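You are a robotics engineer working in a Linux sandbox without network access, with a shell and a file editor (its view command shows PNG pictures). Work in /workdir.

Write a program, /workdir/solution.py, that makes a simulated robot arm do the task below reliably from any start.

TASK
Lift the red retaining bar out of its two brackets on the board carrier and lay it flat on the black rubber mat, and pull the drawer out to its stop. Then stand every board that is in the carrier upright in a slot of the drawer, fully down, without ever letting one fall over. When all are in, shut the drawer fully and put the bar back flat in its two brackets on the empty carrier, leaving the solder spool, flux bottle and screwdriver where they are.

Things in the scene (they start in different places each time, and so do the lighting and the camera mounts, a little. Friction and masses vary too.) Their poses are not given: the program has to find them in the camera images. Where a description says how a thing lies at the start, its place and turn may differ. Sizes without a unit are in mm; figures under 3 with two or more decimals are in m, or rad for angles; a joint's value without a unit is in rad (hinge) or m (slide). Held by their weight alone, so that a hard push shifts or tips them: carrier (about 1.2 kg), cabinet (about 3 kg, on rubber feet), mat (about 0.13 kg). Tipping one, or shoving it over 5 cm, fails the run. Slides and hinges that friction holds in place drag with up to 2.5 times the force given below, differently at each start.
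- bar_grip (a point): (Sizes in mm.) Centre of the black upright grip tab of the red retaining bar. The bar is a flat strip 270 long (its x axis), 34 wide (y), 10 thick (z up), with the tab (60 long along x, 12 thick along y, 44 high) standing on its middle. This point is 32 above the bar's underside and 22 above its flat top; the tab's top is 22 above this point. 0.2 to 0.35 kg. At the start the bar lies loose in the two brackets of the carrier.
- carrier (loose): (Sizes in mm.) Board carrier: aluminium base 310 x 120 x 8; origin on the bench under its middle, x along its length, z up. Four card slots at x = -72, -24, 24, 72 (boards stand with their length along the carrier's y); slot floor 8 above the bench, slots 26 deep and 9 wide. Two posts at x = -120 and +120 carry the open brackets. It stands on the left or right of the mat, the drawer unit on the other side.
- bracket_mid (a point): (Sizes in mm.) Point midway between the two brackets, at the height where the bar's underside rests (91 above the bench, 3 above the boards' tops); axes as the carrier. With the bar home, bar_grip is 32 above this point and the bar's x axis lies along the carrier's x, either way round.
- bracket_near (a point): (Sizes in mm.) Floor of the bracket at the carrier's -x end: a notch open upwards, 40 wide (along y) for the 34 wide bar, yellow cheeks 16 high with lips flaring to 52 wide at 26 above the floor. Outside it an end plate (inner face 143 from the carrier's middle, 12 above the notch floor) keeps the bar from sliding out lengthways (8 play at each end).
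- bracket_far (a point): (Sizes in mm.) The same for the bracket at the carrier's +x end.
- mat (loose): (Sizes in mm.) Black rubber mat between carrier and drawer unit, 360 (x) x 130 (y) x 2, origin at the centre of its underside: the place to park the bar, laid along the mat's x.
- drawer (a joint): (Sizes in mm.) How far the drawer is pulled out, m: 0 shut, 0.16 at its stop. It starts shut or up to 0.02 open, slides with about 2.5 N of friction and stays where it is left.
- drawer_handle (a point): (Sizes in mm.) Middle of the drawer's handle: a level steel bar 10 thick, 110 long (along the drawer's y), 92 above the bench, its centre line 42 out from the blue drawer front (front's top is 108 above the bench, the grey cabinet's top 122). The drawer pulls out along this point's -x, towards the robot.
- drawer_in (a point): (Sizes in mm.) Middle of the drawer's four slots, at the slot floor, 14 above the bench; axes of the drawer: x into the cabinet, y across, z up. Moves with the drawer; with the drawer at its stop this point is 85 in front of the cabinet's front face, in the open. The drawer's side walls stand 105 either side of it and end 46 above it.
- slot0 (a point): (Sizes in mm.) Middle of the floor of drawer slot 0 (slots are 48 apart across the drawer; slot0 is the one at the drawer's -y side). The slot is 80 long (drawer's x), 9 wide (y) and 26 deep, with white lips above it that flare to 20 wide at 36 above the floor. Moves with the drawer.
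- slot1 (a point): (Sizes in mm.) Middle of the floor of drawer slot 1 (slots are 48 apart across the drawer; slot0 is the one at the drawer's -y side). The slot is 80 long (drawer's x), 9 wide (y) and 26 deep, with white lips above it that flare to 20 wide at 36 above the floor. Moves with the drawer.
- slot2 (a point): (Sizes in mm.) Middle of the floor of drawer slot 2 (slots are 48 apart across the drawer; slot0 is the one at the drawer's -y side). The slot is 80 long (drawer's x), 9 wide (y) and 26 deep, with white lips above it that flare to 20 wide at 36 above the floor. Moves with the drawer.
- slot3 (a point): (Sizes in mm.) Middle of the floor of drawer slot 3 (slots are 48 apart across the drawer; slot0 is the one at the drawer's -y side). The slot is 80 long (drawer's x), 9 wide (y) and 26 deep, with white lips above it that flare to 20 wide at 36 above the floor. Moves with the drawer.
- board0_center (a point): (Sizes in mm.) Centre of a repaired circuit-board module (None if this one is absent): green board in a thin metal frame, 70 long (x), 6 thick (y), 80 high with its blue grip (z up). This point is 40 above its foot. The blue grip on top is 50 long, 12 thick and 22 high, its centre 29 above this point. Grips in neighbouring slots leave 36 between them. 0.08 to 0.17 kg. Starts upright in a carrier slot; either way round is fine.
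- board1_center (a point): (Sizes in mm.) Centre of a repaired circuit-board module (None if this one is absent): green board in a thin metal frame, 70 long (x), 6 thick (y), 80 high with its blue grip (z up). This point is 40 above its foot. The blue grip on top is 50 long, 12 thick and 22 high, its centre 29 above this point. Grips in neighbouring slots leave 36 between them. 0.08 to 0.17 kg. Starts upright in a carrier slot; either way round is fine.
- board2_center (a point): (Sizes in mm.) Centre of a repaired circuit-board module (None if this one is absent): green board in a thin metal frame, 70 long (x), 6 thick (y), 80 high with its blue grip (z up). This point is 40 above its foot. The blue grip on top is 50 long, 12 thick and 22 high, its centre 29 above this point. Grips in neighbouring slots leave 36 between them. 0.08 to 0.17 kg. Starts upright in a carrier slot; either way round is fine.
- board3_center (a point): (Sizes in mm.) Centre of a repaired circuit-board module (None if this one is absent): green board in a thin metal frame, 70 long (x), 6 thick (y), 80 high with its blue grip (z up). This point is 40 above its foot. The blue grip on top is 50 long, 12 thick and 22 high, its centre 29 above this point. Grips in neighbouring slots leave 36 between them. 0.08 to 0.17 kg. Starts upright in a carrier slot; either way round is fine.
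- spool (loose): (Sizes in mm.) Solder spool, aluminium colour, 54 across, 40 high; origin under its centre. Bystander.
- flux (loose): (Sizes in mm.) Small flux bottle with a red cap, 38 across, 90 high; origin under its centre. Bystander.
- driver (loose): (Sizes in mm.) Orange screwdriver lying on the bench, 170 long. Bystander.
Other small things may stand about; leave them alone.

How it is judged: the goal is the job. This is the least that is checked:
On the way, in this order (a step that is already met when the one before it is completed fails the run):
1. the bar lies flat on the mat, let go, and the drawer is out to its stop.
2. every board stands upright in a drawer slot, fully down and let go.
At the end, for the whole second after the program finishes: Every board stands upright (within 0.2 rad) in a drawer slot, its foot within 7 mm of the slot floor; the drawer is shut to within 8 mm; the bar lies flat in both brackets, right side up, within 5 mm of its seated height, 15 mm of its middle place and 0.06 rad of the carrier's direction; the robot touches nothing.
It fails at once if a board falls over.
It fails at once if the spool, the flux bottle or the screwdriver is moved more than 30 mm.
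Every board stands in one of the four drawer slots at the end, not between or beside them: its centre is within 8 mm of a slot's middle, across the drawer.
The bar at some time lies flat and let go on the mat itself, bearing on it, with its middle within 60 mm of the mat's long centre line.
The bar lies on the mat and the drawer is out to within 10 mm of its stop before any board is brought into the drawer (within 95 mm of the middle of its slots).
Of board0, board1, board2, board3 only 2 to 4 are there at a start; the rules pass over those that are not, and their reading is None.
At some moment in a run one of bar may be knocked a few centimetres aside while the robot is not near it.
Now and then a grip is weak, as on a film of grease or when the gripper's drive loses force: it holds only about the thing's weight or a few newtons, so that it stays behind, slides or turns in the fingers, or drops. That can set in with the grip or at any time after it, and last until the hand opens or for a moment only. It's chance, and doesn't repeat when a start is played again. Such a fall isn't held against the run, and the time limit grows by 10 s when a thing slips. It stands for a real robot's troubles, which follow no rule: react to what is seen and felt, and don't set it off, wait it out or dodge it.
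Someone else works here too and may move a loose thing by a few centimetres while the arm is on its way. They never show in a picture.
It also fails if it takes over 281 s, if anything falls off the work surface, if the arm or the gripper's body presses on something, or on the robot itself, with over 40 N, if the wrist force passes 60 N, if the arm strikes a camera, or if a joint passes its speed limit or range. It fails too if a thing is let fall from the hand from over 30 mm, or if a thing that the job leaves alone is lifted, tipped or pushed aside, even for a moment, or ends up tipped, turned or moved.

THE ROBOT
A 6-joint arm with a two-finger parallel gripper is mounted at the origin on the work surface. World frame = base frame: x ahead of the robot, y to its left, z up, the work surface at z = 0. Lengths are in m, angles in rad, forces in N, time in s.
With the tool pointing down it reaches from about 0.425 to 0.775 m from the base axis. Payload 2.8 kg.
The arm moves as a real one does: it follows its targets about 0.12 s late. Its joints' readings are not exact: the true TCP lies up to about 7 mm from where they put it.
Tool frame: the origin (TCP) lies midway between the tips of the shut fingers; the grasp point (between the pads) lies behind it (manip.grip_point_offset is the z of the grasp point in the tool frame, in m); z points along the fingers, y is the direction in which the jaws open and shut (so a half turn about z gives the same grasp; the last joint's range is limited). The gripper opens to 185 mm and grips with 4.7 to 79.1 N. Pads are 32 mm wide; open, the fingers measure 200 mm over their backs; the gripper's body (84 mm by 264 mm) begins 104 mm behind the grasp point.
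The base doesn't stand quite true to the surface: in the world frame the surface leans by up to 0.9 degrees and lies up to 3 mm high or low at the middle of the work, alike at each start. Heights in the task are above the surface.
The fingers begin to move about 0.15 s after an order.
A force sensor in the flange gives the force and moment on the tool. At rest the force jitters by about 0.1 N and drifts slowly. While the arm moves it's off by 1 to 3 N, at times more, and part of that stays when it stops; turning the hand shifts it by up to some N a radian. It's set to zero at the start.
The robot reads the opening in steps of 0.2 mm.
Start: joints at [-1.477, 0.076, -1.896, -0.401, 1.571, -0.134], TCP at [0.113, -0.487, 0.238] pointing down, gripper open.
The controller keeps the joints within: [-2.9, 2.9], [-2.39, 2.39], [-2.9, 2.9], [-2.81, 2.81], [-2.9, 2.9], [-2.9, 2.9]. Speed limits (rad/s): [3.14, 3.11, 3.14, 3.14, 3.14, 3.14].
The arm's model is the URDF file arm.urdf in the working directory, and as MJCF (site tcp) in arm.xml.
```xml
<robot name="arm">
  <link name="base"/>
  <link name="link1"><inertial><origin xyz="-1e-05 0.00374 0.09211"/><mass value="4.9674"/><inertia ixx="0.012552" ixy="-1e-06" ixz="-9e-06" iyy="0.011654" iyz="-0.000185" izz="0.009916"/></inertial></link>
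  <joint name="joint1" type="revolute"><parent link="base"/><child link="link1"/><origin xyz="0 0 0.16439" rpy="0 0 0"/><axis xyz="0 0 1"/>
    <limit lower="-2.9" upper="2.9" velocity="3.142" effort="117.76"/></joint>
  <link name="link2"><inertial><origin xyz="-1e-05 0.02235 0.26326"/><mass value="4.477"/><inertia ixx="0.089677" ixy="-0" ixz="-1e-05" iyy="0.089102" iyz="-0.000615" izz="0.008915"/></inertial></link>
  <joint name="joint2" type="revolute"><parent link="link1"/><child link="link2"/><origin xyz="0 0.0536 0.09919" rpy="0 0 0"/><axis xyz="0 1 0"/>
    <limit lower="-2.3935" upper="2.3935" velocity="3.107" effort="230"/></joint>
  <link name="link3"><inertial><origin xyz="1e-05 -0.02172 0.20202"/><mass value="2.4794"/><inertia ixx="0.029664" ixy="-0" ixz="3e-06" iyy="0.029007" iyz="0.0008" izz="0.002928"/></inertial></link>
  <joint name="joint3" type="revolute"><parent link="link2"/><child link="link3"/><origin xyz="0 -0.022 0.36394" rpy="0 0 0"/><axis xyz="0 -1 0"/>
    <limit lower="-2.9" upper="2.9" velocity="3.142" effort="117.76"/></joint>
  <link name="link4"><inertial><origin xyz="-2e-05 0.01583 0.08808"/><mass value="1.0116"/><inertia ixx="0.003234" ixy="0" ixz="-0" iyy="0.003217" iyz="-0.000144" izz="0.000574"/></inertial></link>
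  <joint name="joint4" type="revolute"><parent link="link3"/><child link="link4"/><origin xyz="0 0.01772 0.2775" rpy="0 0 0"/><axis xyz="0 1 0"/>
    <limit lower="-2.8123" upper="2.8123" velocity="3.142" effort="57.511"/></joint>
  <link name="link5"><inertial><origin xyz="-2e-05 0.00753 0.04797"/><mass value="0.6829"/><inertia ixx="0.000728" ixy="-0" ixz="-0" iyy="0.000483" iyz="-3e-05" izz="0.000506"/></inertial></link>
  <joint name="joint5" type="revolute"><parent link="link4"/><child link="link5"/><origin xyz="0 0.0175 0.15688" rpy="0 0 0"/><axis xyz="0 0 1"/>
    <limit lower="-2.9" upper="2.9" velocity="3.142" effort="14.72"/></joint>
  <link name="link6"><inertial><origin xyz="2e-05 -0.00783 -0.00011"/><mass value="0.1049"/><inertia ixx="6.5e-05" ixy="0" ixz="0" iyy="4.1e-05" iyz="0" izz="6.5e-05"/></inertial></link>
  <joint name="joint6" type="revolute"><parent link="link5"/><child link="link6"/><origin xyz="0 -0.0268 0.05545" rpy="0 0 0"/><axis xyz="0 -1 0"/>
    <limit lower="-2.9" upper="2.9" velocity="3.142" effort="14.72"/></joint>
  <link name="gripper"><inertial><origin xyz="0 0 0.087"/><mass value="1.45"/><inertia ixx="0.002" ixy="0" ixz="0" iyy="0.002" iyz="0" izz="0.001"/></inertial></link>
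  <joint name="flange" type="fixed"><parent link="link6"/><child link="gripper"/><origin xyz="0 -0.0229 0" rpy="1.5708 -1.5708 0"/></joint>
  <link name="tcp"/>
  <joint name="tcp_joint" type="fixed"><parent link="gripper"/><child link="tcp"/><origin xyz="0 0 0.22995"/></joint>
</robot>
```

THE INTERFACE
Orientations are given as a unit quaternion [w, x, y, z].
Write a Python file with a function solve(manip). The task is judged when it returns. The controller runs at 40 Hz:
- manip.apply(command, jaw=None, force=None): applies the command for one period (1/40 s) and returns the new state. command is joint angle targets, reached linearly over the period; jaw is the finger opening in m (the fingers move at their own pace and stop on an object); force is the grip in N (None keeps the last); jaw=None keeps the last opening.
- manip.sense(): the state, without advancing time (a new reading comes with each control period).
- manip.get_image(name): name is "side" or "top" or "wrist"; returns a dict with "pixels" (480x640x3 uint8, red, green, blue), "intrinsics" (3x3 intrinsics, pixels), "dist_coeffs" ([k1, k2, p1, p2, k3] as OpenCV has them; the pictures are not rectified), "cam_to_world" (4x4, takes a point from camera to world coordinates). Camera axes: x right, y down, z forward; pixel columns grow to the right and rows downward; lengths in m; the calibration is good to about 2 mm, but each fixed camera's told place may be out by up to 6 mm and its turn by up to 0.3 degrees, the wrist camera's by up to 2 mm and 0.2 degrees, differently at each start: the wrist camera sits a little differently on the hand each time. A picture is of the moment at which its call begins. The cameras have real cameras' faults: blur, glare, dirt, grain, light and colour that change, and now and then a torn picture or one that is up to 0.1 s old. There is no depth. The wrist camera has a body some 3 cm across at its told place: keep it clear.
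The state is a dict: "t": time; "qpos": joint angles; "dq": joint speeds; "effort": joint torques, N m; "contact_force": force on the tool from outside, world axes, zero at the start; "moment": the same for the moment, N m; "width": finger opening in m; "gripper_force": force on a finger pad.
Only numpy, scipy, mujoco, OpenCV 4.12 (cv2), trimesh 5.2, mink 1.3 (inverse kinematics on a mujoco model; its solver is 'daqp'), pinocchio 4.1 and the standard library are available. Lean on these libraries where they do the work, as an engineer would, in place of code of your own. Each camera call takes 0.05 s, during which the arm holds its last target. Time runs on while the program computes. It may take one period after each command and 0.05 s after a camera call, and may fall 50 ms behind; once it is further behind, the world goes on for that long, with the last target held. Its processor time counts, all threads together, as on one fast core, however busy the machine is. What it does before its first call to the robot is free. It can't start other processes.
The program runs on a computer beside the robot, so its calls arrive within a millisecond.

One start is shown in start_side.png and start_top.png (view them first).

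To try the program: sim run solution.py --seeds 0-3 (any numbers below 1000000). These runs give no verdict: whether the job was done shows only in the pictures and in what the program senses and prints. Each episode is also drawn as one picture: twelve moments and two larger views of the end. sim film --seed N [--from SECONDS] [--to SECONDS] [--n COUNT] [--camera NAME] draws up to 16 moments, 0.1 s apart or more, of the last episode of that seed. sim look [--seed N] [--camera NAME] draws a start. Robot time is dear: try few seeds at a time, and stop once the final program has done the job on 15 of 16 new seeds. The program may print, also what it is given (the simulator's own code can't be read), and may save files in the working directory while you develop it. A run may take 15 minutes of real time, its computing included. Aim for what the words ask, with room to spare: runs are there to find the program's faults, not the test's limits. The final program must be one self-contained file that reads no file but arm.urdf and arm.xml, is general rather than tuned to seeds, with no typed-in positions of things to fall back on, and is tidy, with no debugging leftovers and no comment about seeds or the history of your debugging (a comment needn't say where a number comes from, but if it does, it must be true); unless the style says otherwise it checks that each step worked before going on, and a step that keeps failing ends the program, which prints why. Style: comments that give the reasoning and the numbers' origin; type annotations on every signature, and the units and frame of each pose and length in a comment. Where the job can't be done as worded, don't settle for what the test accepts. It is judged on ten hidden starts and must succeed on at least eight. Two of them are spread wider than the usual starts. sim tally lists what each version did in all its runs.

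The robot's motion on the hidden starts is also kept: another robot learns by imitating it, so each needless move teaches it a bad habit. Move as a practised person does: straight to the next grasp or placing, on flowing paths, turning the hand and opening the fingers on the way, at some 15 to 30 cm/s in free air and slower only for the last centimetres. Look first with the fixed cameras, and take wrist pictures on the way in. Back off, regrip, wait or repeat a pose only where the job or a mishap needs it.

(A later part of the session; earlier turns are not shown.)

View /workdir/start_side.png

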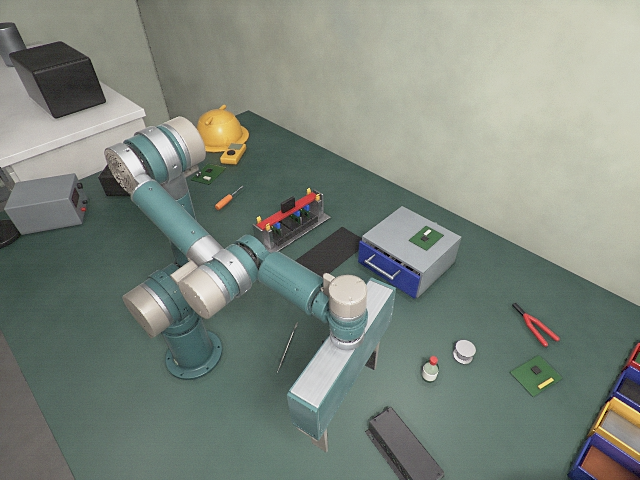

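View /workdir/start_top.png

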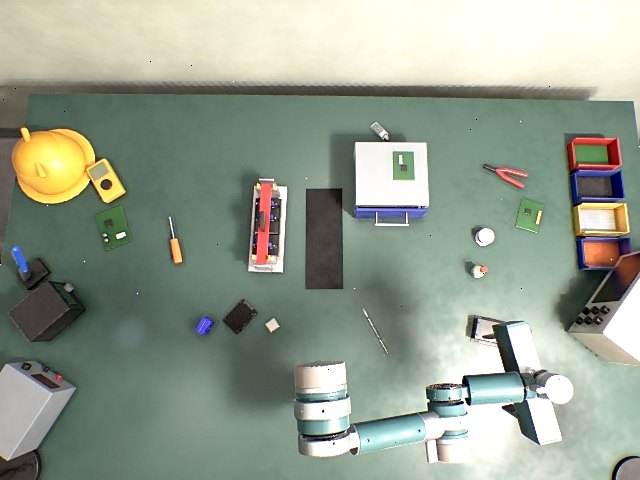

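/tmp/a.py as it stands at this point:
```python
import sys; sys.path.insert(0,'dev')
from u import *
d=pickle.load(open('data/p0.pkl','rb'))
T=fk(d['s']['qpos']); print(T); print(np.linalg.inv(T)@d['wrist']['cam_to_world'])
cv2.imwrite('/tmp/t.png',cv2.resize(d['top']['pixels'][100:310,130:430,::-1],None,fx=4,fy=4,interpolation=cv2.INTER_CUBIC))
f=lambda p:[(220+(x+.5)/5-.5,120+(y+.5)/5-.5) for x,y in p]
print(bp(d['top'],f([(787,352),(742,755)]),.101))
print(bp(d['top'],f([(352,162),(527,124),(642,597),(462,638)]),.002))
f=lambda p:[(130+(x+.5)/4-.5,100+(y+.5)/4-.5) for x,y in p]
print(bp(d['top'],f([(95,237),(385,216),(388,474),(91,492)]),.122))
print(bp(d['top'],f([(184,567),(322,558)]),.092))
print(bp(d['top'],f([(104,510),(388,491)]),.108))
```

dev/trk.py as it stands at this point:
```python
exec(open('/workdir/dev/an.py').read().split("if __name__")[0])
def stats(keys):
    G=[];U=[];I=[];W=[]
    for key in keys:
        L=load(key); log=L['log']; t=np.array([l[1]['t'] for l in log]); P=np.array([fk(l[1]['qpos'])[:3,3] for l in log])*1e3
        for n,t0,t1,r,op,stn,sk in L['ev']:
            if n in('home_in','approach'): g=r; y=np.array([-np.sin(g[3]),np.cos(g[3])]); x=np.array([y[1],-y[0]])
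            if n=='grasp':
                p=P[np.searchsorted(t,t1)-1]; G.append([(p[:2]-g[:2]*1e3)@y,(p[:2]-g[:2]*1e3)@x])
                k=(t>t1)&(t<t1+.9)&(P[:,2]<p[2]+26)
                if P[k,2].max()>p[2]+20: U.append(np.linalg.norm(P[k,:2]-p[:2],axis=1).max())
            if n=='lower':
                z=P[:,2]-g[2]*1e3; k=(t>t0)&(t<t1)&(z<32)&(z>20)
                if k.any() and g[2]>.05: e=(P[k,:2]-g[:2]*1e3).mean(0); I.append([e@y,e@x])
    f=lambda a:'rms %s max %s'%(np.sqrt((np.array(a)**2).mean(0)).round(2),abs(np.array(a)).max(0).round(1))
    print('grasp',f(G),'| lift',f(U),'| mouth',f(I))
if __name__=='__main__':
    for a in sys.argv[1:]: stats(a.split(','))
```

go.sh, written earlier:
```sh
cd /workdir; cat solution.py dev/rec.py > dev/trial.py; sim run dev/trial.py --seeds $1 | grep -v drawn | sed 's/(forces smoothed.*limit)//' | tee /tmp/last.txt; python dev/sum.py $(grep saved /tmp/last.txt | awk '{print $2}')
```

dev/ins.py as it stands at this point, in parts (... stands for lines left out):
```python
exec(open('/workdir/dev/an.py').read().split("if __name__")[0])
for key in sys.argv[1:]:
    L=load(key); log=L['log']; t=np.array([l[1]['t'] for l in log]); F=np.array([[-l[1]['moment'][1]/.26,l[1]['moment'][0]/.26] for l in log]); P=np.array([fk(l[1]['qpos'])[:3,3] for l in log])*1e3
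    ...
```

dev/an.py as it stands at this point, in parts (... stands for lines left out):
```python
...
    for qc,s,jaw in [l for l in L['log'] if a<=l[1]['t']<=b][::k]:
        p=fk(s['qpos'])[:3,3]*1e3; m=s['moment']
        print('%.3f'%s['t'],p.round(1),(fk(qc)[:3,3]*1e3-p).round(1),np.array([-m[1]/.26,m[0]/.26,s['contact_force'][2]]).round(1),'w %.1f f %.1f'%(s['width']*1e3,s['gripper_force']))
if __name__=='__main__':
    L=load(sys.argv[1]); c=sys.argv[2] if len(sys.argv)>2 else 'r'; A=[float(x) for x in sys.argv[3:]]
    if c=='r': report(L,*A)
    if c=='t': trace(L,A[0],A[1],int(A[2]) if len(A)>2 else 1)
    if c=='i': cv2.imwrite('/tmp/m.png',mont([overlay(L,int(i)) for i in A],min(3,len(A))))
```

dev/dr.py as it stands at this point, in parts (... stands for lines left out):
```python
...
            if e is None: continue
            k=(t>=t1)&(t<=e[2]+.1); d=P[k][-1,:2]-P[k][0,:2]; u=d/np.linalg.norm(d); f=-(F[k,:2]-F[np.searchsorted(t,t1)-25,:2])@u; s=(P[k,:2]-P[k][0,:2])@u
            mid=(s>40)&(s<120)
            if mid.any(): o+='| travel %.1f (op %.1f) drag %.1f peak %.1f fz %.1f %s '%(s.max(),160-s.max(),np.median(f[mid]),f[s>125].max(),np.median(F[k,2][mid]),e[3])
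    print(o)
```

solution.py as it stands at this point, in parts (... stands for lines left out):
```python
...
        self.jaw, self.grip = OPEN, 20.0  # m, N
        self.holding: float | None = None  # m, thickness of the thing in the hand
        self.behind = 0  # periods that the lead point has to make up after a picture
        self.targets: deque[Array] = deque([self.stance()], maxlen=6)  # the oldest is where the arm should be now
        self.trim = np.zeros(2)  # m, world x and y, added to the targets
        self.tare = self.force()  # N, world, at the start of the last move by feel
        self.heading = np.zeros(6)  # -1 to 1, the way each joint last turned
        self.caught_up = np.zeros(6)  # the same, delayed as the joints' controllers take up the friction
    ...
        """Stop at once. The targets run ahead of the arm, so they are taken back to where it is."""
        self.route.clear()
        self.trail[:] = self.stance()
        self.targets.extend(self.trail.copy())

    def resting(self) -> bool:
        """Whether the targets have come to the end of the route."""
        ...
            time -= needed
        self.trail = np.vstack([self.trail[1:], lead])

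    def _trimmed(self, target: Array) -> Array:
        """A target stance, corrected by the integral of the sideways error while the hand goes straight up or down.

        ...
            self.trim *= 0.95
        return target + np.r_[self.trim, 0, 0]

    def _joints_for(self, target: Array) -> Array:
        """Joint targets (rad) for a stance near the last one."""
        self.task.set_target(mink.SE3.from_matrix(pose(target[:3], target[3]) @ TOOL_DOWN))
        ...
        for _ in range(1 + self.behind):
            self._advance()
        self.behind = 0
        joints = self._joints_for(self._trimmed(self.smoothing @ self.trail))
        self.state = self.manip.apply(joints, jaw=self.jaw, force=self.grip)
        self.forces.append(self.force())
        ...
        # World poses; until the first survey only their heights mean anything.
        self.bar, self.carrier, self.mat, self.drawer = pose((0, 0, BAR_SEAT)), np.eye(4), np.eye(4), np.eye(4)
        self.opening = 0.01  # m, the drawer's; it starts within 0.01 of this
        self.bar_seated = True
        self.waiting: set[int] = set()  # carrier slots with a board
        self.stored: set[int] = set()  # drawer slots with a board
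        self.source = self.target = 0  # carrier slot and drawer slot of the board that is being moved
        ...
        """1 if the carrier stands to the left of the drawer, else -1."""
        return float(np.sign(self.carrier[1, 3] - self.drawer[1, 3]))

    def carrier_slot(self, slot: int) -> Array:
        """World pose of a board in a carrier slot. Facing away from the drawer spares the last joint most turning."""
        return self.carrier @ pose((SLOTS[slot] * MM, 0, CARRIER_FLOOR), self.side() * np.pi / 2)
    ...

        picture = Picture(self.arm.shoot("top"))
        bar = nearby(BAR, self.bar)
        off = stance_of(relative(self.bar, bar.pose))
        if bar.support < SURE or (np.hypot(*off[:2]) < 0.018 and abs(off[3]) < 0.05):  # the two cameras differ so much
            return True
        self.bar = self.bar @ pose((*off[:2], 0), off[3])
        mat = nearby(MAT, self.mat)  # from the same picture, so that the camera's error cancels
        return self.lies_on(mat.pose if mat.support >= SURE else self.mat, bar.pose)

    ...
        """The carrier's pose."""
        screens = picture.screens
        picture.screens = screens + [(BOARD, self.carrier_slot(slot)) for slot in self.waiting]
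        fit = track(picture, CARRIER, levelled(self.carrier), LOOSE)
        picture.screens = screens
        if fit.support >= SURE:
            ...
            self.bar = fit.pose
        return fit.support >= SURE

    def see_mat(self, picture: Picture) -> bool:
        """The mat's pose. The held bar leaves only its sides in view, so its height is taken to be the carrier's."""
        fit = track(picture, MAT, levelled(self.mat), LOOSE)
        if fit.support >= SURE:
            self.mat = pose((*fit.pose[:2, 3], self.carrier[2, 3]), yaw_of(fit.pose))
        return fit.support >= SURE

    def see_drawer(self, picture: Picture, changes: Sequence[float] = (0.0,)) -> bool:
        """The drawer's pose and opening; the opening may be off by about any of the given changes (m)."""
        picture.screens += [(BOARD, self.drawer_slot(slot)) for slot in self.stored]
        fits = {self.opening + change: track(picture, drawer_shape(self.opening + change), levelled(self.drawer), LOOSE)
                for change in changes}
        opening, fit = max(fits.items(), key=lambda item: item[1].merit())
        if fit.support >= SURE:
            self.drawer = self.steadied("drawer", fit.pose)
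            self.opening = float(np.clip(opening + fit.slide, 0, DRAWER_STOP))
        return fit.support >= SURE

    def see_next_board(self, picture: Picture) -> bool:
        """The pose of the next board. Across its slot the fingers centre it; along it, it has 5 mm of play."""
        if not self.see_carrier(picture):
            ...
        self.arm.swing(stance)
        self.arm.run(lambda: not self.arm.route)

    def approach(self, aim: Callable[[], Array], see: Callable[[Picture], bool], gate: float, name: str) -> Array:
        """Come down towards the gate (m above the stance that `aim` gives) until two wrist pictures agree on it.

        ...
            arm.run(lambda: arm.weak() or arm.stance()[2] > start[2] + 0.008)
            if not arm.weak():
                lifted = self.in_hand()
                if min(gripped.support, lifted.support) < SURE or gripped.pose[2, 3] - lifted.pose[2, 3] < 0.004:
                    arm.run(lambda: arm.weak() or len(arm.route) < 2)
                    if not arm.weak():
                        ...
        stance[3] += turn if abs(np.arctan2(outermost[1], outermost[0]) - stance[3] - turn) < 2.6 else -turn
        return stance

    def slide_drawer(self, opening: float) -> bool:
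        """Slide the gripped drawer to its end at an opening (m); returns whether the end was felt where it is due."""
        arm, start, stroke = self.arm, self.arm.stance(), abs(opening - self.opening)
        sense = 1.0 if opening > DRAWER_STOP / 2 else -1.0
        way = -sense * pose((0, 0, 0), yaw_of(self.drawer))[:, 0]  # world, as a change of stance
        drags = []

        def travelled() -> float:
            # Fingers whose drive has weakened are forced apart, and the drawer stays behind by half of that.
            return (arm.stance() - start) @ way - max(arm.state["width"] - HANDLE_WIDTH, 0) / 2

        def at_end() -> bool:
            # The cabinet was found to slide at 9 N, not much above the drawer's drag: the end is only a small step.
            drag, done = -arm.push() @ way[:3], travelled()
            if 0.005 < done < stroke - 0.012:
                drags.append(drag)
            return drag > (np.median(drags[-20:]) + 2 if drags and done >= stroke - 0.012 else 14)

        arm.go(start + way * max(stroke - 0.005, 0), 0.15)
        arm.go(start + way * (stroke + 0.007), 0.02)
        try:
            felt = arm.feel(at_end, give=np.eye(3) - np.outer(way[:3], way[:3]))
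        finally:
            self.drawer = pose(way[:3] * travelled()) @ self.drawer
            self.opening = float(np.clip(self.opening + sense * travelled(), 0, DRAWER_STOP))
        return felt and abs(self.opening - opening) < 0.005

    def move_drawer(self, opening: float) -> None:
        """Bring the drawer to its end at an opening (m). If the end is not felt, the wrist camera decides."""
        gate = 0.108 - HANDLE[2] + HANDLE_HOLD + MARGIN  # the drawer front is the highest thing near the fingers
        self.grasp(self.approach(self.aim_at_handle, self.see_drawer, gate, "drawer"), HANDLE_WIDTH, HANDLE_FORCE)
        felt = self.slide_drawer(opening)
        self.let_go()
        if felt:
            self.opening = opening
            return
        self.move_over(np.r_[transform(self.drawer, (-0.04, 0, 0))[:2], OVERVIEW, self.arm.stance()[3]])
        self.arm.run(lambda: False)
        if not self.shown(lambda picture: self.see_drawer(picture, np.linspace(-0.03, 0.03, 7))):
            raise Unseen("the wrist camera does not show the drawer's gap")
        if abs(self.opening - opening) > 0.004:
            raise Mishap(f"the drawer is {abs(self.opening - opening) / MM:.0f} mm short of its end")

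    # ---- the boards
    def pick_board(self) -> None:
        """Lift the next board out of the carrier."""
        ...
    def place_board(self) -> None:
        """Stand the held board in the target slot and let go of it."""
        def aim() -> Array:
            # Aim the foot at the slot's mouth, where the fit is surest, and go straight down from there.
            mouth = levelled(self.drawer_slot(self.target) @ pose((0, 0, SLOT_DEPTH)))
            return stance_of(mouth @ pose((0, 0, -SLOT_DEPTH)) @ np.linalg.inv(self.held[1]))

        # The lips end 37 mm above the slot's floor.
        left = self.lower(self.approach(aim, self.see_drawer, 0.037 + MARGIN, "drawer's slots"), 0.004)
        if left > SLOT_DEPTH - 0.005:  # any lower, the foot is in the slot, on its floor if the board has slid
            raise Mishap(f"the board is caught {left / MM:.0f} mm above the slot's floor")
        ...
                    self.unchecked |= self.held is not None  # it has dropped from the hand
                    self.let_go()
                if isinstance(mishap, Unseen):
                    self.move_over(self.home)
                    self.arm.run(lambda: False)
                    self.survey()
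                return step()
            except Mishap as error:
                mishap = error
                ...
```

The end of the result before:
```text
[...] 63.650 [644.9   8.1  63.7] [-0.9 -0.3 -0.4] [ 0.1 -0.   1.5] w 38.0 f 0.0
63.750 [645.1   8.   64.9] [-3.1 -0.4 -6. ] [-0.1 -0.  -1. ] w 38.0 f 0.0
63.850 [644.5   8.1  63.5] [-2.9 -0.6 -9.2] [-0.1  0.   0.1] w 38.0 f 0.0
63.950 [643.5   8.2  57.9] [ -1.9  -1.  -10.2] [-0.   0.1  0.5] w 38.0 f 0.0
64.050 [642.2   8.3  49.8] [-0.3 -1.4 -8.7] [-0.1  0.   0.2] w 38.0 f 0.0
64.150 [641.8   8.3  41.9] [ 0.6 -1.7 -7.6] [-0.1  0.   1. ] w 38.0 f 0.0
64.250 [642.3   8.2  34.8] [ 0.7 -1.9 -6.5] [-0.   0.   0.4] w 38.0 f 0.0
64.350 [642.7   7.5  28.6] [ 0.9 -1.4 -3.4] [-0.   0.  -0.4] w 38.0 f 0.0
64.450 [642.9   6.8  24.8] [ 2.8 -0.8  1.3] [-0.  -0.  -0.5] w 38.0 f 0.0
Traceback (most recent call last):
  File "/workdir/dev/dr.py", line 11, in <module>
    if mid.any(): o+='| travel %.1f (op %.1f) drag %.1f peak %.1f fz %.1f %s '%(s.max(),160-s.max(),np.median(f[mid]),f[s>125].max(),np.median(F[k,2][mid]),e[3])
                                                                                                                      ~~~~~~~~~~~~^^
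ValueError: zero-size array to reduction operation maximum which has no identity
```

```bash
cd /workdir; python - <<'E'
exec(open('/workdir/dev/an.py').read().split("if __name__")[0])
L=load(2508469); report(L,59,67); I=[i for i,m in enumerate(L['ims']) if 61<m['s']['t']<66.5 and 'in_hand' in m['tag']]
o=[overlay(L,i) for i in I]
L=load(2556982); report(L,35,40); trace(L,35.8,36.9,3)
for key in (2364031,2188933,2303217,2433513,2199488,2288482,2560144,2156924,2508469,2292584,2556982,2258530):
    L=load(key); E=[e for e in L['ev'] if 'in_hand' in e[0]]
    print(key,['%s%.1f'%('B' if a[3][0][2,3]>-.05 else 'b',(a[3][0][2,3]-b[3][0][2,3])*1e3) for a,b in zip(E,E[1:]) if b[1]-a[1]<.8])
L=load(2292584); o+=[overlay(L,i) for i,m in enumerate(L['ims']) if 'in_hand' in m['tag']][2:7]
cv2.imwrite('/tmp/m.png',mont(o,3))
E
```

View /tmp/m.png

```text
 60.00 #48 z149 approach BAR  643.4    6.5   -3.8 -0.2570 s0.90
 60.17 #49 z123 approach BAR  643.2    9.1   -3.8 -0.2775 s1.00
 60.35 #50 z 97 approach BAR  643.1    9.1   -3.9 -0.2777 s1.00
 61.70 #51 z 26 in_hand BAR  643.3    8.7   -1.4 -0.2761 s0.97
 61.70    INHAND   -0.9   -0.6  -27.1  0.0003 s0.97
 62.20 #52 z 37 in_hand BAR  640.2    7.6    5.6 -0.2778 s1.00
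 62.20    INHAND   -0.9   -0.9  -31.2  0.0002 s1.00
 63.38 #53 z 30 approach BAR  643.9    7.1   -2.2 -0.2788 s1.00
 63.55 #54 z 54 approach BAR  643.5    7.3   -2.8 -0.2774 s1.00
 64.90 #55 z 25 in_hand BAR  643.4    6.2   -1.3 -0.2773 s1.00
 64.90    INHAND   -1.1   -0.6  -26.4 -0.0004 s1.00
 65.38 #56 z 35 in_hand BAR  640.8    6.3   10.0 -0.2786 s1.00
 65.38    INHAND   -1.1   -0.7  -25.3  0.0004 s1.00
 35.80 #27 z 62 in_hand BOAR  584.4 -206.1   -0.1 -1.6815 s1.00
 35.80    INHAND   -0.5   -0.2  -61.9  0.0000 s1.00
 37.08 #28 z 70 approach CARR  511.5 -195.5   -7.3 -0.1137 s0.96 | BOAR  586.2 -205.6   -1.1 -1.6851 s1.00 [11, -3, 0, 95]
 37.25 #29 z 89 approach CARR  511.5 -195.6   -7.5 -0.1128 s0.96 | BOAR  585.1 -206.8    0.4 -1.6850 s1.00 [10, -2, 0, 98]
 38.50 #30 z 62 in_hand BOAR  583.4 -206.6    1.7 -1.6844 s0.93
 38.50    INHAND   -1.3   -0.2  -60.7  0.0002 s0.93
 38.98 #31 z 73 in_hand BOAR  582.0 -204.1   12.3 -1.6840 s0.93
 38.98    INHAND   -1.3   -0.2  -60.7  0.0001 s0.93
35.800 [ 584.4 -206.6   61.8] [-1.1  1.3 -0.2] [-0.3 -0.2  0.5] w 11.9 f 20.0
35.925 [ 584.4 -206.6   61.7] [-1.9  1.8 -0.2] [ 0.2 -0.3  1.6] w 11.9 f 20.0
36.000 [ 584.3 -206.5   61.7] [-0.4  1.1  2.7] [ 1.1 -0.8  4.7] w 11.9 f 20.0
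36.075 [ 583.7 -206.2   61.9] [0.8 0.5 6.6] [ 0.  -0.1 -1. ] w 11.9 f 20.0
36.150 [ 582.6 -205.7   63.5] [ 2.  -0.1  9.6] [ 2.7 -0.6 -1.4] w 12.1 f 12.0
36.225 [ 581.9 -205.3   67.3] [-0.4  0.8 -3.9] [ 2.4  0.3 -1.8] w 11.9 f 19.9
36.300 [ 583.  -205.9   68.8] [ 0.9  0.2 -3.7] [ 0.1 -0.   0.2] w 11.9 f 20.0
36.375 [ 583.8 -206.2   68.1] [ 0.5  0.4 -3.9] [-0.2  0.1 -1. ] w 11.9 f 20.0
36.450 [ 584.1 -206.4   66.6] [ 0.4  0.4 -3.5] [-0.3  0.  -0.7] w 11.9 f 20.0
36.525 [ 584.8 -206.9   66.2] [-1.3  1.2  1.3] [-4.4 -1.4 17.2] w 11.9 f 20.1
36.600 [ 584.4 -206.6   66.3] [-1.7  1.4  0.3] [ 0.6 -1.5  9.5] w 11.9 f 20.0
36.675 [ 583.  -205.9   65.6] [0.5 0.2 1.4] [-0.2  0.1  0.6] w 15.9 f 0.0
36.750 [ 582.2 -205.5   64.9] [ 1.5 -0.3  0.9] [-0.2  0.   0.2] w 27.7 f 0.0
36.825 [ 582.  -205.4   64.8] [ 2.2 -0.7  1.1] [-0.2  0.   0. ] w 35.8 f 0.0
36.900 [ 583.  -205.9   65.7] [ 2.2 -0.7  3. ] [-0.1 -0.1  0.1] w 37.6 f 0.0
2364031 ['B-1.7', 'b0.8', 'b13.3', 'b-0.3', 'b-0.1', 'b0.2', 'B-1.4']
2188933 ['B1.7', 'b0.4', 'b0.3', 'b0.0', 'B-0.6']
2303217 ['B-0.3', 'b0.2', 'b0.0', 'b-0.0', 'B-0.7']
2433513 ['B-0.4', 'b0.3', 'b0.2', 'b0.2', 'b0.0', 'B-0.6']
2199488 ['B-1.5', 'b0.1', 'b13.2', 'b0.1', 'B0.5']
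2288482 ['B0.1', 'b-0.0', 'b-0.0', 'B-0.2']
2560144 ['B-0.9', 'b0.2', 'b0.1', 'b0.4', 'B-0.8']
2156924 ['B-0.3', 'B-1.4', 'b3.9', 'b0.1', 'b0.1', 'b0.1', 'B-0.3']
2508469 ['B-0.9', 'b0.1', 'b1.1', 'b0.1', 'b0.1', 'B4.1', 'B-1.1']
2292584 ['B-0.4', 'b0.2', 'b0.1', 'b0.2', 'b-0.0', 'B-1.1']
2556982 ['B-1.3', 'b0.1', 'b0.1', 'b0.0', 'B-2.0']
2258530 ['B-0.4', 'b-0.1', 'b0.9', 'B-0.5']
```

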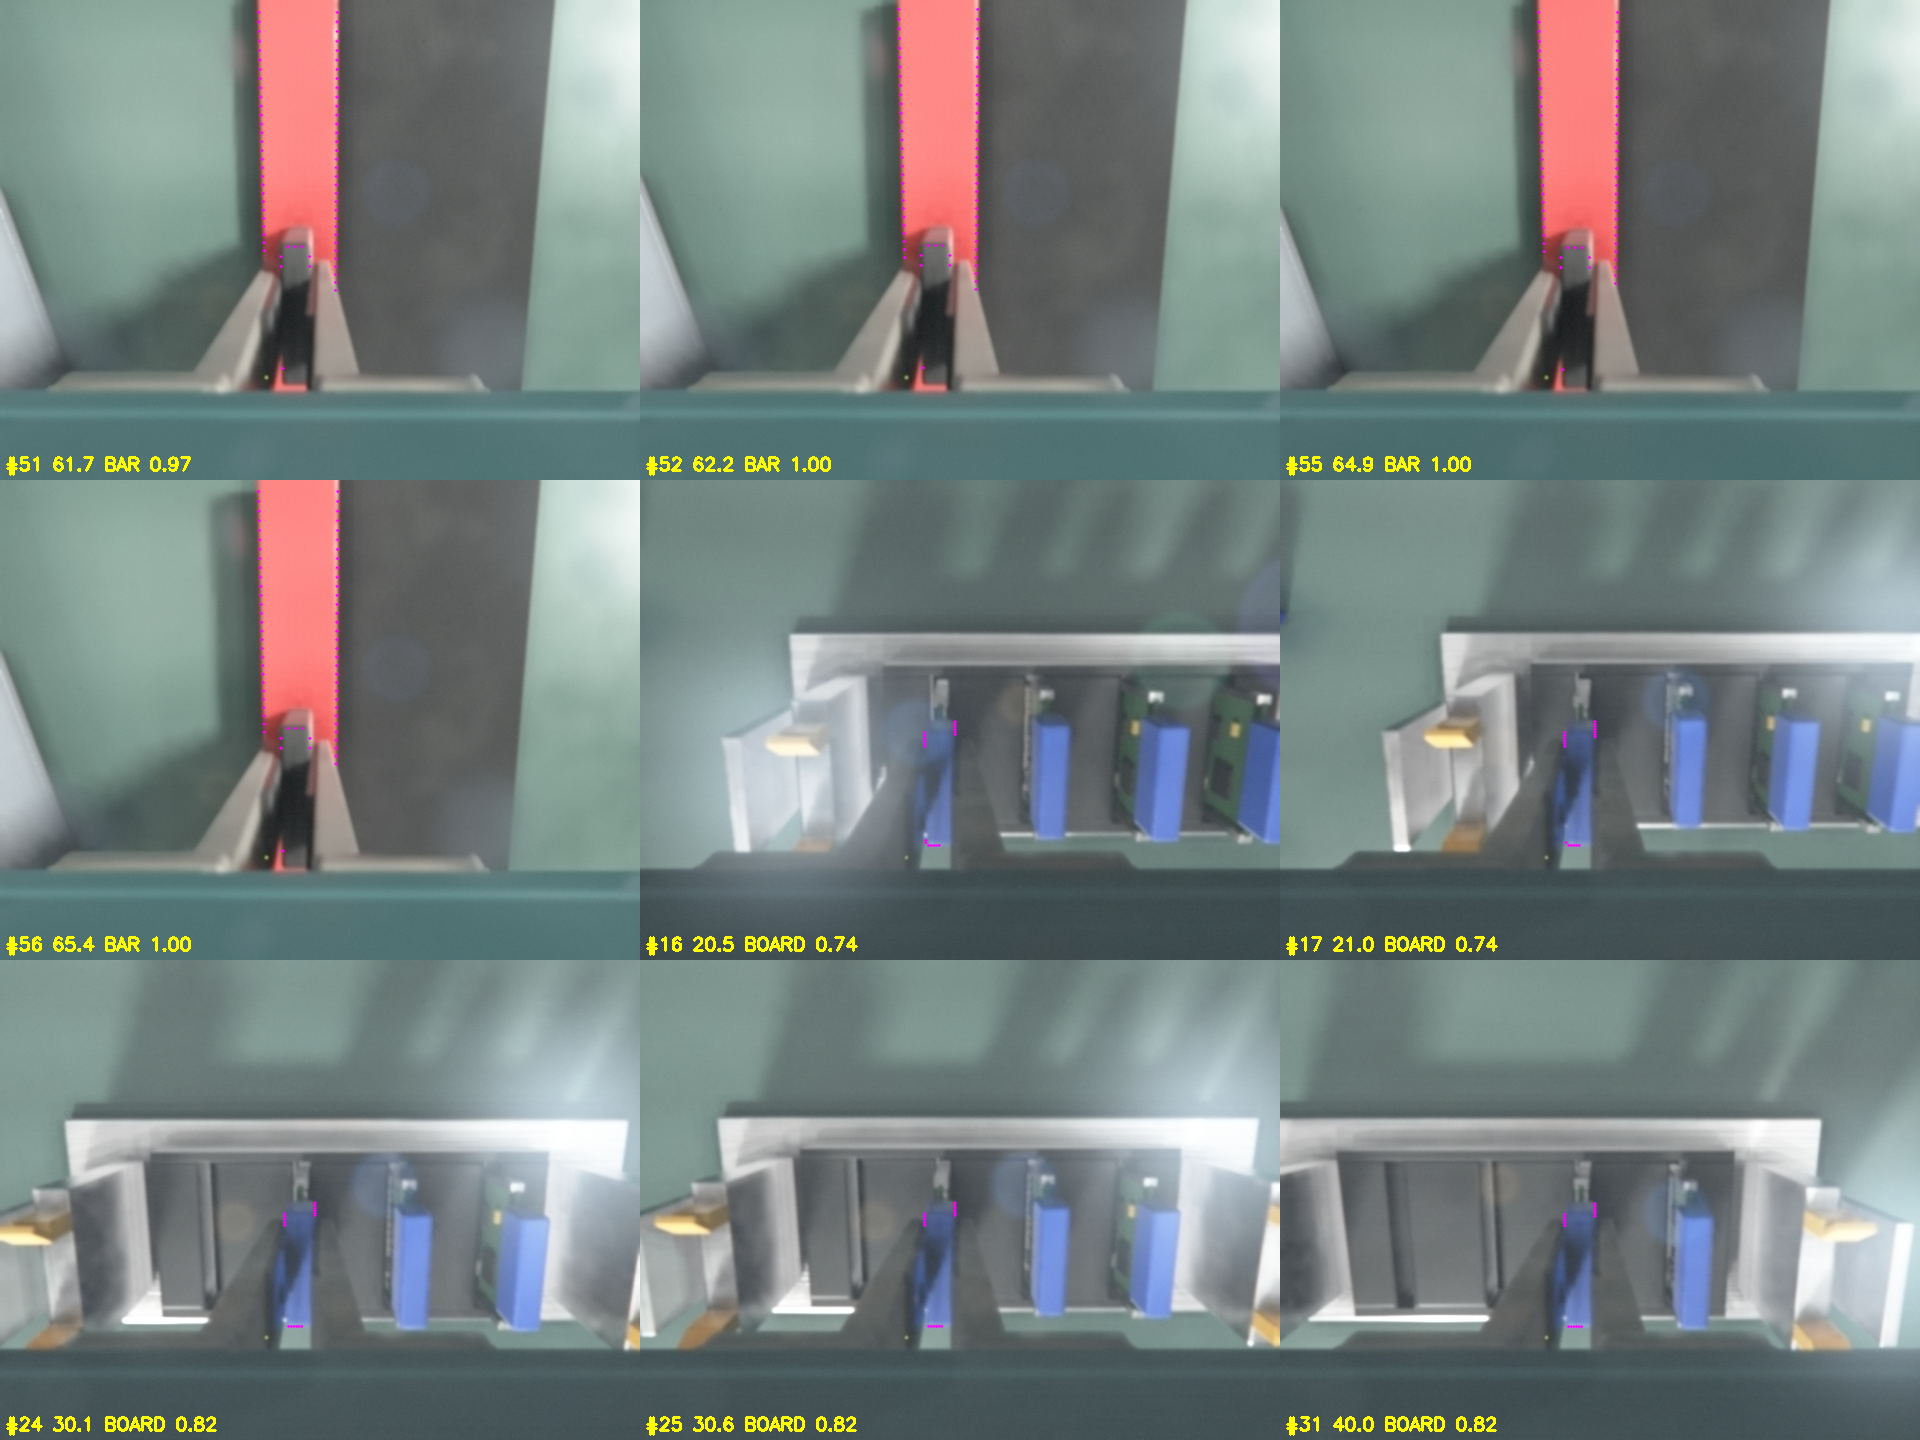

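```bash
cd /workdir; python - <<'E'
s=open('solution.py').read()
def rep(a,b):
    global s
    assert s.count(a)==1,(s.count(a),a); s=s.replace(a,b)
def cut(a,b,new=''):
    global s
    i=s.index(a); j=s.index(b,i); s=s[:i]+new+s[j:]
cut("        self.targets: deque","        self.tare = self.force()")
rep("        self.targets.extend(self.trail.copy())\n","")
cut("    def _trimmed","    def _joints_for")
rep("self._joints_for(self._trimmed(self.smoothing @ self.trail))","self._joints_for(self.smoothing @ self.trail)")
rep("lifted.pose[2, 3] < 0.004","lifted.pose[2, 3] < 0.006")
rep('''    def carrier_slot(self''','''    def on_bench(self, place: Array) -> Array:
        """A world pose with the bench's sideways lean, known once the wrist camera has seen carrier and drawer."""
        apart = (self.drawer - self.carrier)[:3, 3]
        lean = np.clip(apart[2] / apart[1], -0.02, 0.02) if all(self.heights.values()) else 0.0
        result = levelled(place)
        result[:3, :3] = cv2.Rodrigues(np.array([lean, 0.0, 0.0]))[0] @ result[:3, :3]
        return result

    def carrier_slot(self''')
rep("track(picture, CARRIER, levelled(self.carrier), LOOSE)","track(picture, CARRIER, self.on_bench(self.carrier), LOOSE)")
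cut("    def see_mat(","    def see_next_board",'''    def see_mat(self, picture: Picture) -> bool:
        """The mat's centre line. The held bar leaves only its sides in view, so its height is taken as the carrier's."""
        fit = track(picture, MAT, levelled(self.mat), LOOSE)
        if fit.support >= SURE:
            centre = transform(fit.pose, (relative(fit.pose, self.mat)[0, 3], 0, 0))
            self.mat = pose((*centre[:2], self.carrier[2, 3]), yaw_of(fit.pose))
        return fit.support >= SURE

    def see_drawer(self, picture: Picture) -> bool:
        """The drawer's pose, but not its opening: in dim light the cabinet's front edge is easily mistaken."""
        picture.screens += [(BOARD, self.drawer_slot(slot)) for slot in self.stored]
        fit = track(picture, drawer_shape(self.opening), self.on_bench(self.drawer), LOOSE)
        if fit.support >= SURE:
            self.drawer = self.steadied("drawer", fit.pose)
        return fit.support >= SURE

''')
cut("    def slide_drawer(","    # ---- the boards",'''    def slide_drawer(self, opening: float) -> bool:
        """Slide the gripped drawer to its end at an opening (m); returns whether the end was felt where it is due."""
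        arm, start, stroke = self.arm, self.arm.stance(), abs(opening - self.opening)
        sense = 1.0 if opening > DRAWER_STOP / 2 else -1.0
        way = -sense * pose((0, 0, 0), yaw_of(self.drawer))[:, 0]  # world, as a change of stance
        doubt = 0.007 if sense > 0 else 0.004  # m; pushing starts from the felt stop, pulling from a picture

        def travelled() -> float:
            # Fingers whose drive has weakened are forced apart, and the drawer stays behind by half of that.
            return (arm.stance() - start) @ way - max(arm.state["width"] - HANDLE_WIDTH, 0) / 2

        def at_end() -> bool:
            # The cabinet was found to slide at 8 N, not much above the drawer's drag: the end is only a small step.
            drag, done = -arm.push() @ way[:3], travelled()
            if 0.005 < done < stroke - 0.015:
                self.drags.append(drag)
            return drag > (np.median(self.drags) + 1.5 if self.drags and done >= stroke - 0.015 else 14)

        arm.go(start + way * max(stroke - doubt, 0), 0.15)
        arm.go(start + way * (stroke + doubt), 0.02)
        try:
            felt = arm.feel(at_end, give=np.eye(3) - np.outer(way[:3], way[:3]))
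        finally:
            self.drawer = pose(way[:3] * travelled()) @ self.drawer
            self.opening = float(np.clip(self.opening + sense * travelled(), 0, DRAWER_STOP))
        return felt and abs(self.opening - opening) < doubt + 0.001

    def move_drawer(self, opening: float) -> None:
        """Bring the drawer to its end at an opening (m). If the end is not felt, the top camera decides."""
        gate = 0.108 - HANDLE[2] + HANDLE_HOLD + MARGIN  # the drawer front is the highest thing near the fingers
        self.grasp(self.approach(self.aim_at_handle, self.see_drawer, gate, "drawer"), HANDLE_WIDTH, HANDLE_FORCE)
        felt = self.slide_drawer(opening)
        self.let_go()
        if not felt:
            print("The drawer's end was not felt; looking at the gap.")
            self.stand_back()
            if abs(self.opening - opening) > 0.005:
                raise Mishap(f"the drawer is {abs(self.opening - opening) / MM:.0f} mm short of its end")
        self.opening = opening

''')
rep('''        self.bar_seated = True
        self.waiting''','''        self.drags: deque[float] = deque(maxlen=20)  # N, the drawer's drag as last felt
        self.bar_seated = True
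        self.waiting''')
rep('''                    self.move_over(self.home)
                    self.arm.run(lambda: False)
                    self.survey()
''','''                    self.stand_back()
''')
rep('''    def approach(self''','''    def stand_back(self) -> None:
        """Take the arm out of the top camera's view and find everything anew."""
        self.move_over(self.home)
        self.arm.run(lambda: False)
        self.survey()

    def approach(self''')
cut("            # Aim the foot at the slot's mouth","\n        # The lips end",'''            # The board stays upright while the slot leans with the bench: aim for the slot's middle depth.
            middle = levelled(self.drawer_slot(self.target) @ pose((0, 0, SLOT_DEPTH / 2)))
            return stance_of(middle @ pose((0, 0, -SLOT_DEPTH / 2)) @ np.linalg.inv(self.held[1]))
''')
rep('''        off = stance_of(relative(self.bar, bar.pose))
        if bar.support < SURE or (np.hypot(*off[:2]) < 0.018 and abs(off[3]) < 0.05):  # the two cameras differ so much
            return True
        self.bar = self.bar @ pose((*off[:2], 0), off[3])
''','''        if bar.support < SURE:  # the arm may be in the way; the wrist camera will still find it
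            return True
        off = stance_of(relative(self.bar, bar.pose))
        if np.hypot(*off[:2]) > 0.018 or abs(off[3]) > 0.05:  # more than the two cameras' calibrations differ
            self.bar = self.bar @ pose((*off[:2], 0), off[3])
''')
open('solution.py','w').write(s)
E
sed -i 's/f\[s>125\].max()/f[s>.8*s.max()].max()/' dev/dr.py; bash dev/go.sh 12-17; K=$(grep saved /tmp/last.txt | awk '{print $2}'); python dev/dr.py $K; python dev/ins.py $K; python dev/trk.py $(echo $K | tr ' ' ,)
```

```text
seed 12: ran (68.31 s, 0.08 s of it while the program computed)
  peaks : {'wrist_N': 13.85, 'joint_speed': 0.6}; upsets: ['bar knocked at 11.3 s']
  printed:
    Done: 4 boards stored, drawer shut, bar back in its brackets.
    saved 2384824
seed 13: ran (46.11 s, 0.21 s of it while the program computed)
  peaks : {'wrist_N': 23.34, 'joint_speed': 0.57}; upsets: ['mat was moved 32 mm at 6.5 s']
  printed:
    Done: 2 boards stored, drawer shut, bar back in its brackets.
    saved 2531794
seed 14: ran (66.93 s, 0.08 s of it while the program computed)
  peaks : {'wrist_N': 14.5, 'joint_speed': 0.58}; upsets: ['bar knocked at 21.6 s']
  printed:
    Done: 4 boards stored, drawer shut, bar back in its brackets.
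    saved 2500485
seed 15: ran (63.61 s, 0.28 s of it while the program computed)
  peaks : {'wrist_N': 22.33, 'joint_speed': 0.53}; upsets: ['bar knocked at 31.6 s']
  printed:
    Done: 4 boards stored, drawer shut, bar back in its brackets.
    saved 2263110
seed 16: ran (57.21 s, 0.21 s of it while the program computed)
  peaks : {'wrist_N': 18.05, 'joint_speed': 0.57}; upsets: ['mat was moved 20 mm at 3.7 s']
  printed:
    Done: 3 boards stored, drawer shut, bar back in its brackets.
    saved 2298027
seed 17: ran (48.53 s)
  peaks : {'wrist_N': 24.29, 'joint_speed': 0.62}; upsets: ['bar knocked at 21.6 s']
  printed:
    At 17.5 s, trying to store a board: the grip did not hold.
    Done: 2 boards stored, drawer shut, bar back in its brackets.
    saved 2569072
6 run
2384824 L-3.3 lat0.2 e2.7 fz17 | L0.6 lat0.2 e0.8 fz8 | L0.4 lat0.3 e2.0 fz9 | L1.3 lat0.2 e1.9 fz7 | L-0.8 lat0.2 e1.8 fz6 | L1.7 lat0.2 e1.7 fz7 skew 0.4
    minsup {'BAR': 0.92, 'BOARD': 0.89, 'CARRIER': 0.81, 'DRAWER': 0.77, 'MAT': 0.68} blue 1.0 47.0 looks [2, 3, 2, 2, 3, 2, 2, 2, 2, 2, 2, 2, 2, 2]
2531794 L-3.2 lat0.2 e2.2 fz17 | L-0.2 lat0.2 e2.1 fz5 | L-0.5 lat0.1 e2.5 fz10 | L3.7 lat0.1 e1.8 fz16 skew -1.2
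    minsup {'BAR': 0.88, 'BOARD': 0.99, 'CARRIER': 0.87, 'DRAWER': 0.73, 'MAT': 0.91} blue 2.0 43.0 looks [2, 3, 2, 2, 2, 2, 2, 2, 2, 2]
2500485 L-2.6 lat0.2 e2.5 fz14 | L1.2 lat0.1 e1.0 fz7 | L0.8 lat0.1 e1.8 fz8 | L0.9 lat0.2 e2.2 fz7 | L-6.6 lat0.7 e1.7 fz9 | L1.5 lat0.2 e3.0 fz9 skew -0.1
    minsup {'BAR': 0.9, 'BOARD': 0.74, 'CARRIER': 0.77, 'DRAWER': 0.7, 'MAT': 0.81} blue 9.0 38.0 looks [2, 2, 2, 2, 3, 2, 2, 2, 2, 2, 2, 2, 2, 2]
2263110 L0.8 lat0.2 e2.3 fz21 | L-1.4 lat0.2 e1.8 fz9 | L0.1 lat0.2 e1.6 fz9 | L1.3 lat0.2 e2.1 fz6 | L0.9 lat0.2 e2.1 fz8 | L-0.2 lat0.1 e1.6 fz6 skew 2.2
    minsup {'BAR': 0.81, 'BOARD': 1.0, 'CARRIER': 0.81, 'DRAWER': 0.65, 'MAT': 0.97} blue 13.0 61.0 looks [2, 2, 2, 2, 2, 2, 2, 2, 2, 4, 2, 2, 2, 2]
2298027 L-2.2 lat0.2 e3.4 fz21 | L0.8 lat0.1 e1.4 fz9 | L0.4 lat0.2 e2.0 fz9 | L1.4 lat0.2 e1.9 fz7 | L-1.7 lat0.2 e0.8 fz12 skew 0.5
    minsup {'BAR': 0.95, 'BOARD': 0.74, 'CARRIER': 0.78, 'DRAWER': 0.74, 'MAT': 1.0} blue 5.0 70.0 looks [3, 2, 2, 2, 3, 2, 2, 2, 2, 2, 2, 2]
2569072 L4.3 lat0.2 e4.6 fz30 | L-1.5 lat0.2 e2.0 fz10 | L1.1 lat0.2 e1.7 fz8 | L0.7 lat0.2 e2.6 fz10 skew 0.9
    minsup {'BAR': 0.8, 'BOARD': 0.96, 'CARRIER': 0.67, 'DRAWER': 0.77, 'MAT': 0.8} blue 6.0 34.0 looks [2, 2, 2, 2, 2, 2, 2, 2, 2, 2, 2]
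2384824 top 13.6 | travel 144.7 (op 15.3) drag 3.3 peak 9.0 fz 2.8 True | travel 160.8 (op -0.8) drag 3.1 peak 13.3 fz 1.3 True 
2531794 top 0.6 | travel 160.7 (op -0.7) drag 6.1 peak 11.9 fz 2.3 True | travel 159.0 (op 1.0) drag 6.1 peak 21.6 fz 1.4 True 
2500485 top 5.8 | travel 153.5 (op 6.5) drag 3.3 peak 9.0 fz 1.2 True | travel 160.6 (op -0.6) drag 3.1 peak 14.6 fz 1.2 True 
2263110 top 2.8 | travel 159.4 (op 0.6) drag 5.4 peak 11.2 fz 3.8 True | travel 160.1 (op -0.1) drag 5.6 peak 18.7 fz 1.0 True 
2298027 top 18.4 | travel 140.4 (op 19.6) drag 3.8 peak 9.7 fz 2.5 True | travel 160.4 (op -0.4) drag 4.0 peak 12.2 fz 1.8 True 
2569072 top 12.9 | travel 147.8 (op 12.2) drag 4.2 peak 9.8 fz 4.8 True | travel 160.7 (op -0.7) drag 4.1 peak 14.0 fz 3.3 True 
2384824 slot  72 near-far y -0.3 z -1.3 yaw 0.001 left 0.6 track -0.6 Fy -0.2 at z 3 tilt -0.012 skews [0.4]
2384824 slot  24 near-far y -0.2 z -0.3 yaw 0.003 left 0.4 track 0.6 Fy -0.3 at z 21 tilt -0.011 skews [0.4 0.5]
2384824 slot -24 near-far y -0.4 z 1.5 yaw 0.003 left 1.3 track 0.5 Fy 0.2 at z 42 tilt -0.013 skews [0.4 0.5 0.4]
2384824 slot -72 near-far y -0.5 z 1.2 yaw -0.000 left -0.8 track 0.5 Fy -0.1 at z 29 tilt -0.012 skews [0.4 0.5 0.4 0.7]
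2531794 slot  72 near-far y 0.2 z -0.4 yaw 0.003 left -0.2 track 0.3 Fy 0.4 at z 1 tilt -0.004 skews [-1.2]
2531794 slot  24 near-far y 0.3 z 0.3 yaw 0.000 left -0.5 track 0.6 Fy 0.1 at z 39 tilt -0.009 skews [-1.2 -1.2]
2500485 slot  72 near-far y -0.3 z -0.6 yaw 0.003 left 1.2 track 0.3 Fy -0.1 at z 22 tilt -0.015 skews [-0.1]
2500485 slot  24 near-far y -0.0 z 0.4 yaw 0.002 left 0.8 track 0.5 Fy -0.1 at z 10 tilt -0.013 skews [-0.1 -0.2]
2500485 slot -24 near-far y -0.3 z 1.7 yaw 0.002 left 0.9 track 0.7 Fy -0.2 at z 9 tilt -0.014 skews [-0.1 -0.2 -0.3]
2500485 slot -72 near-far y -0.7 z 2.3 yaw 0.001 left -6.6 track 0.3 Fy -0.7 at z -3 tilt -0.012 skews [-0.1 -0.2 -0.3 -0.1]
2263110 slot -72 near-far y -0.7 z 2.3 yaw -0.002 left -1.4 track -0.3 Fy 0.1 at z 9 tilt -0.013 skews [2.3]
2263110 slot -24 near-far y -0.5 z 0.7 yaw 0.002 left 0.1 track -0.3 Fy 0.1 at z 49 tilt -0.011 skews [2.3 2.2]
2263110 slot  24 near-far y -0.1 z 0.6 yaw 0.001 left 1.3 track -0.6 Fy -0.1 at z 22 tilt -0.009 skews [2.3 2.2 2.2]
2263110 slot  72 near-far y 0.1 z 0.6 yaw 0.001 left 0.9 track -0.5 Fy 0.1 at z 39 tilt -0.011 skews [2.3 2.2 2.2 2. ]
2298027 slot  72 near-far y 0.0 z -1.1 yaw 0.002 left 0.8 track -0.2 Fy 0.1 at z 25 tilt -0.014 skews [0.5]
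2298027 slot  24 near-far y 0.2 z -0.5 yaw 0.003 left 0.4 track 0.5 Fy -0.1 at z 17 tilt -0.012 skews [0.5 0.5]
2298027 slot -24 near-far y 0.0 z 1.2 yaw 0.002 left 1.4 track 0.4 Fy -0.1 at z 10 tilt -0.013 skews [0.5 0.5 0.5]
2569072 slot -72 near-far y -0.1 z 1.8 yaw -0.001 left -1.5 track -0.7 Fy -0.2 at z 21 tilt -0.010 skews [0.9]
2569072 slot -24 near-far y -0.1 z 0.7 yaw -0.001 left 1.1 track -0.3 Fy 0.1 at z 39 tilt -0.012 skews [0.9 0.9]
grasp rms [0.16 0.17] max [0.6 0.5] | lift rms 1.72 max 2.5 | mouth rms [0.69 0.51] max [1.6 1.4]
```

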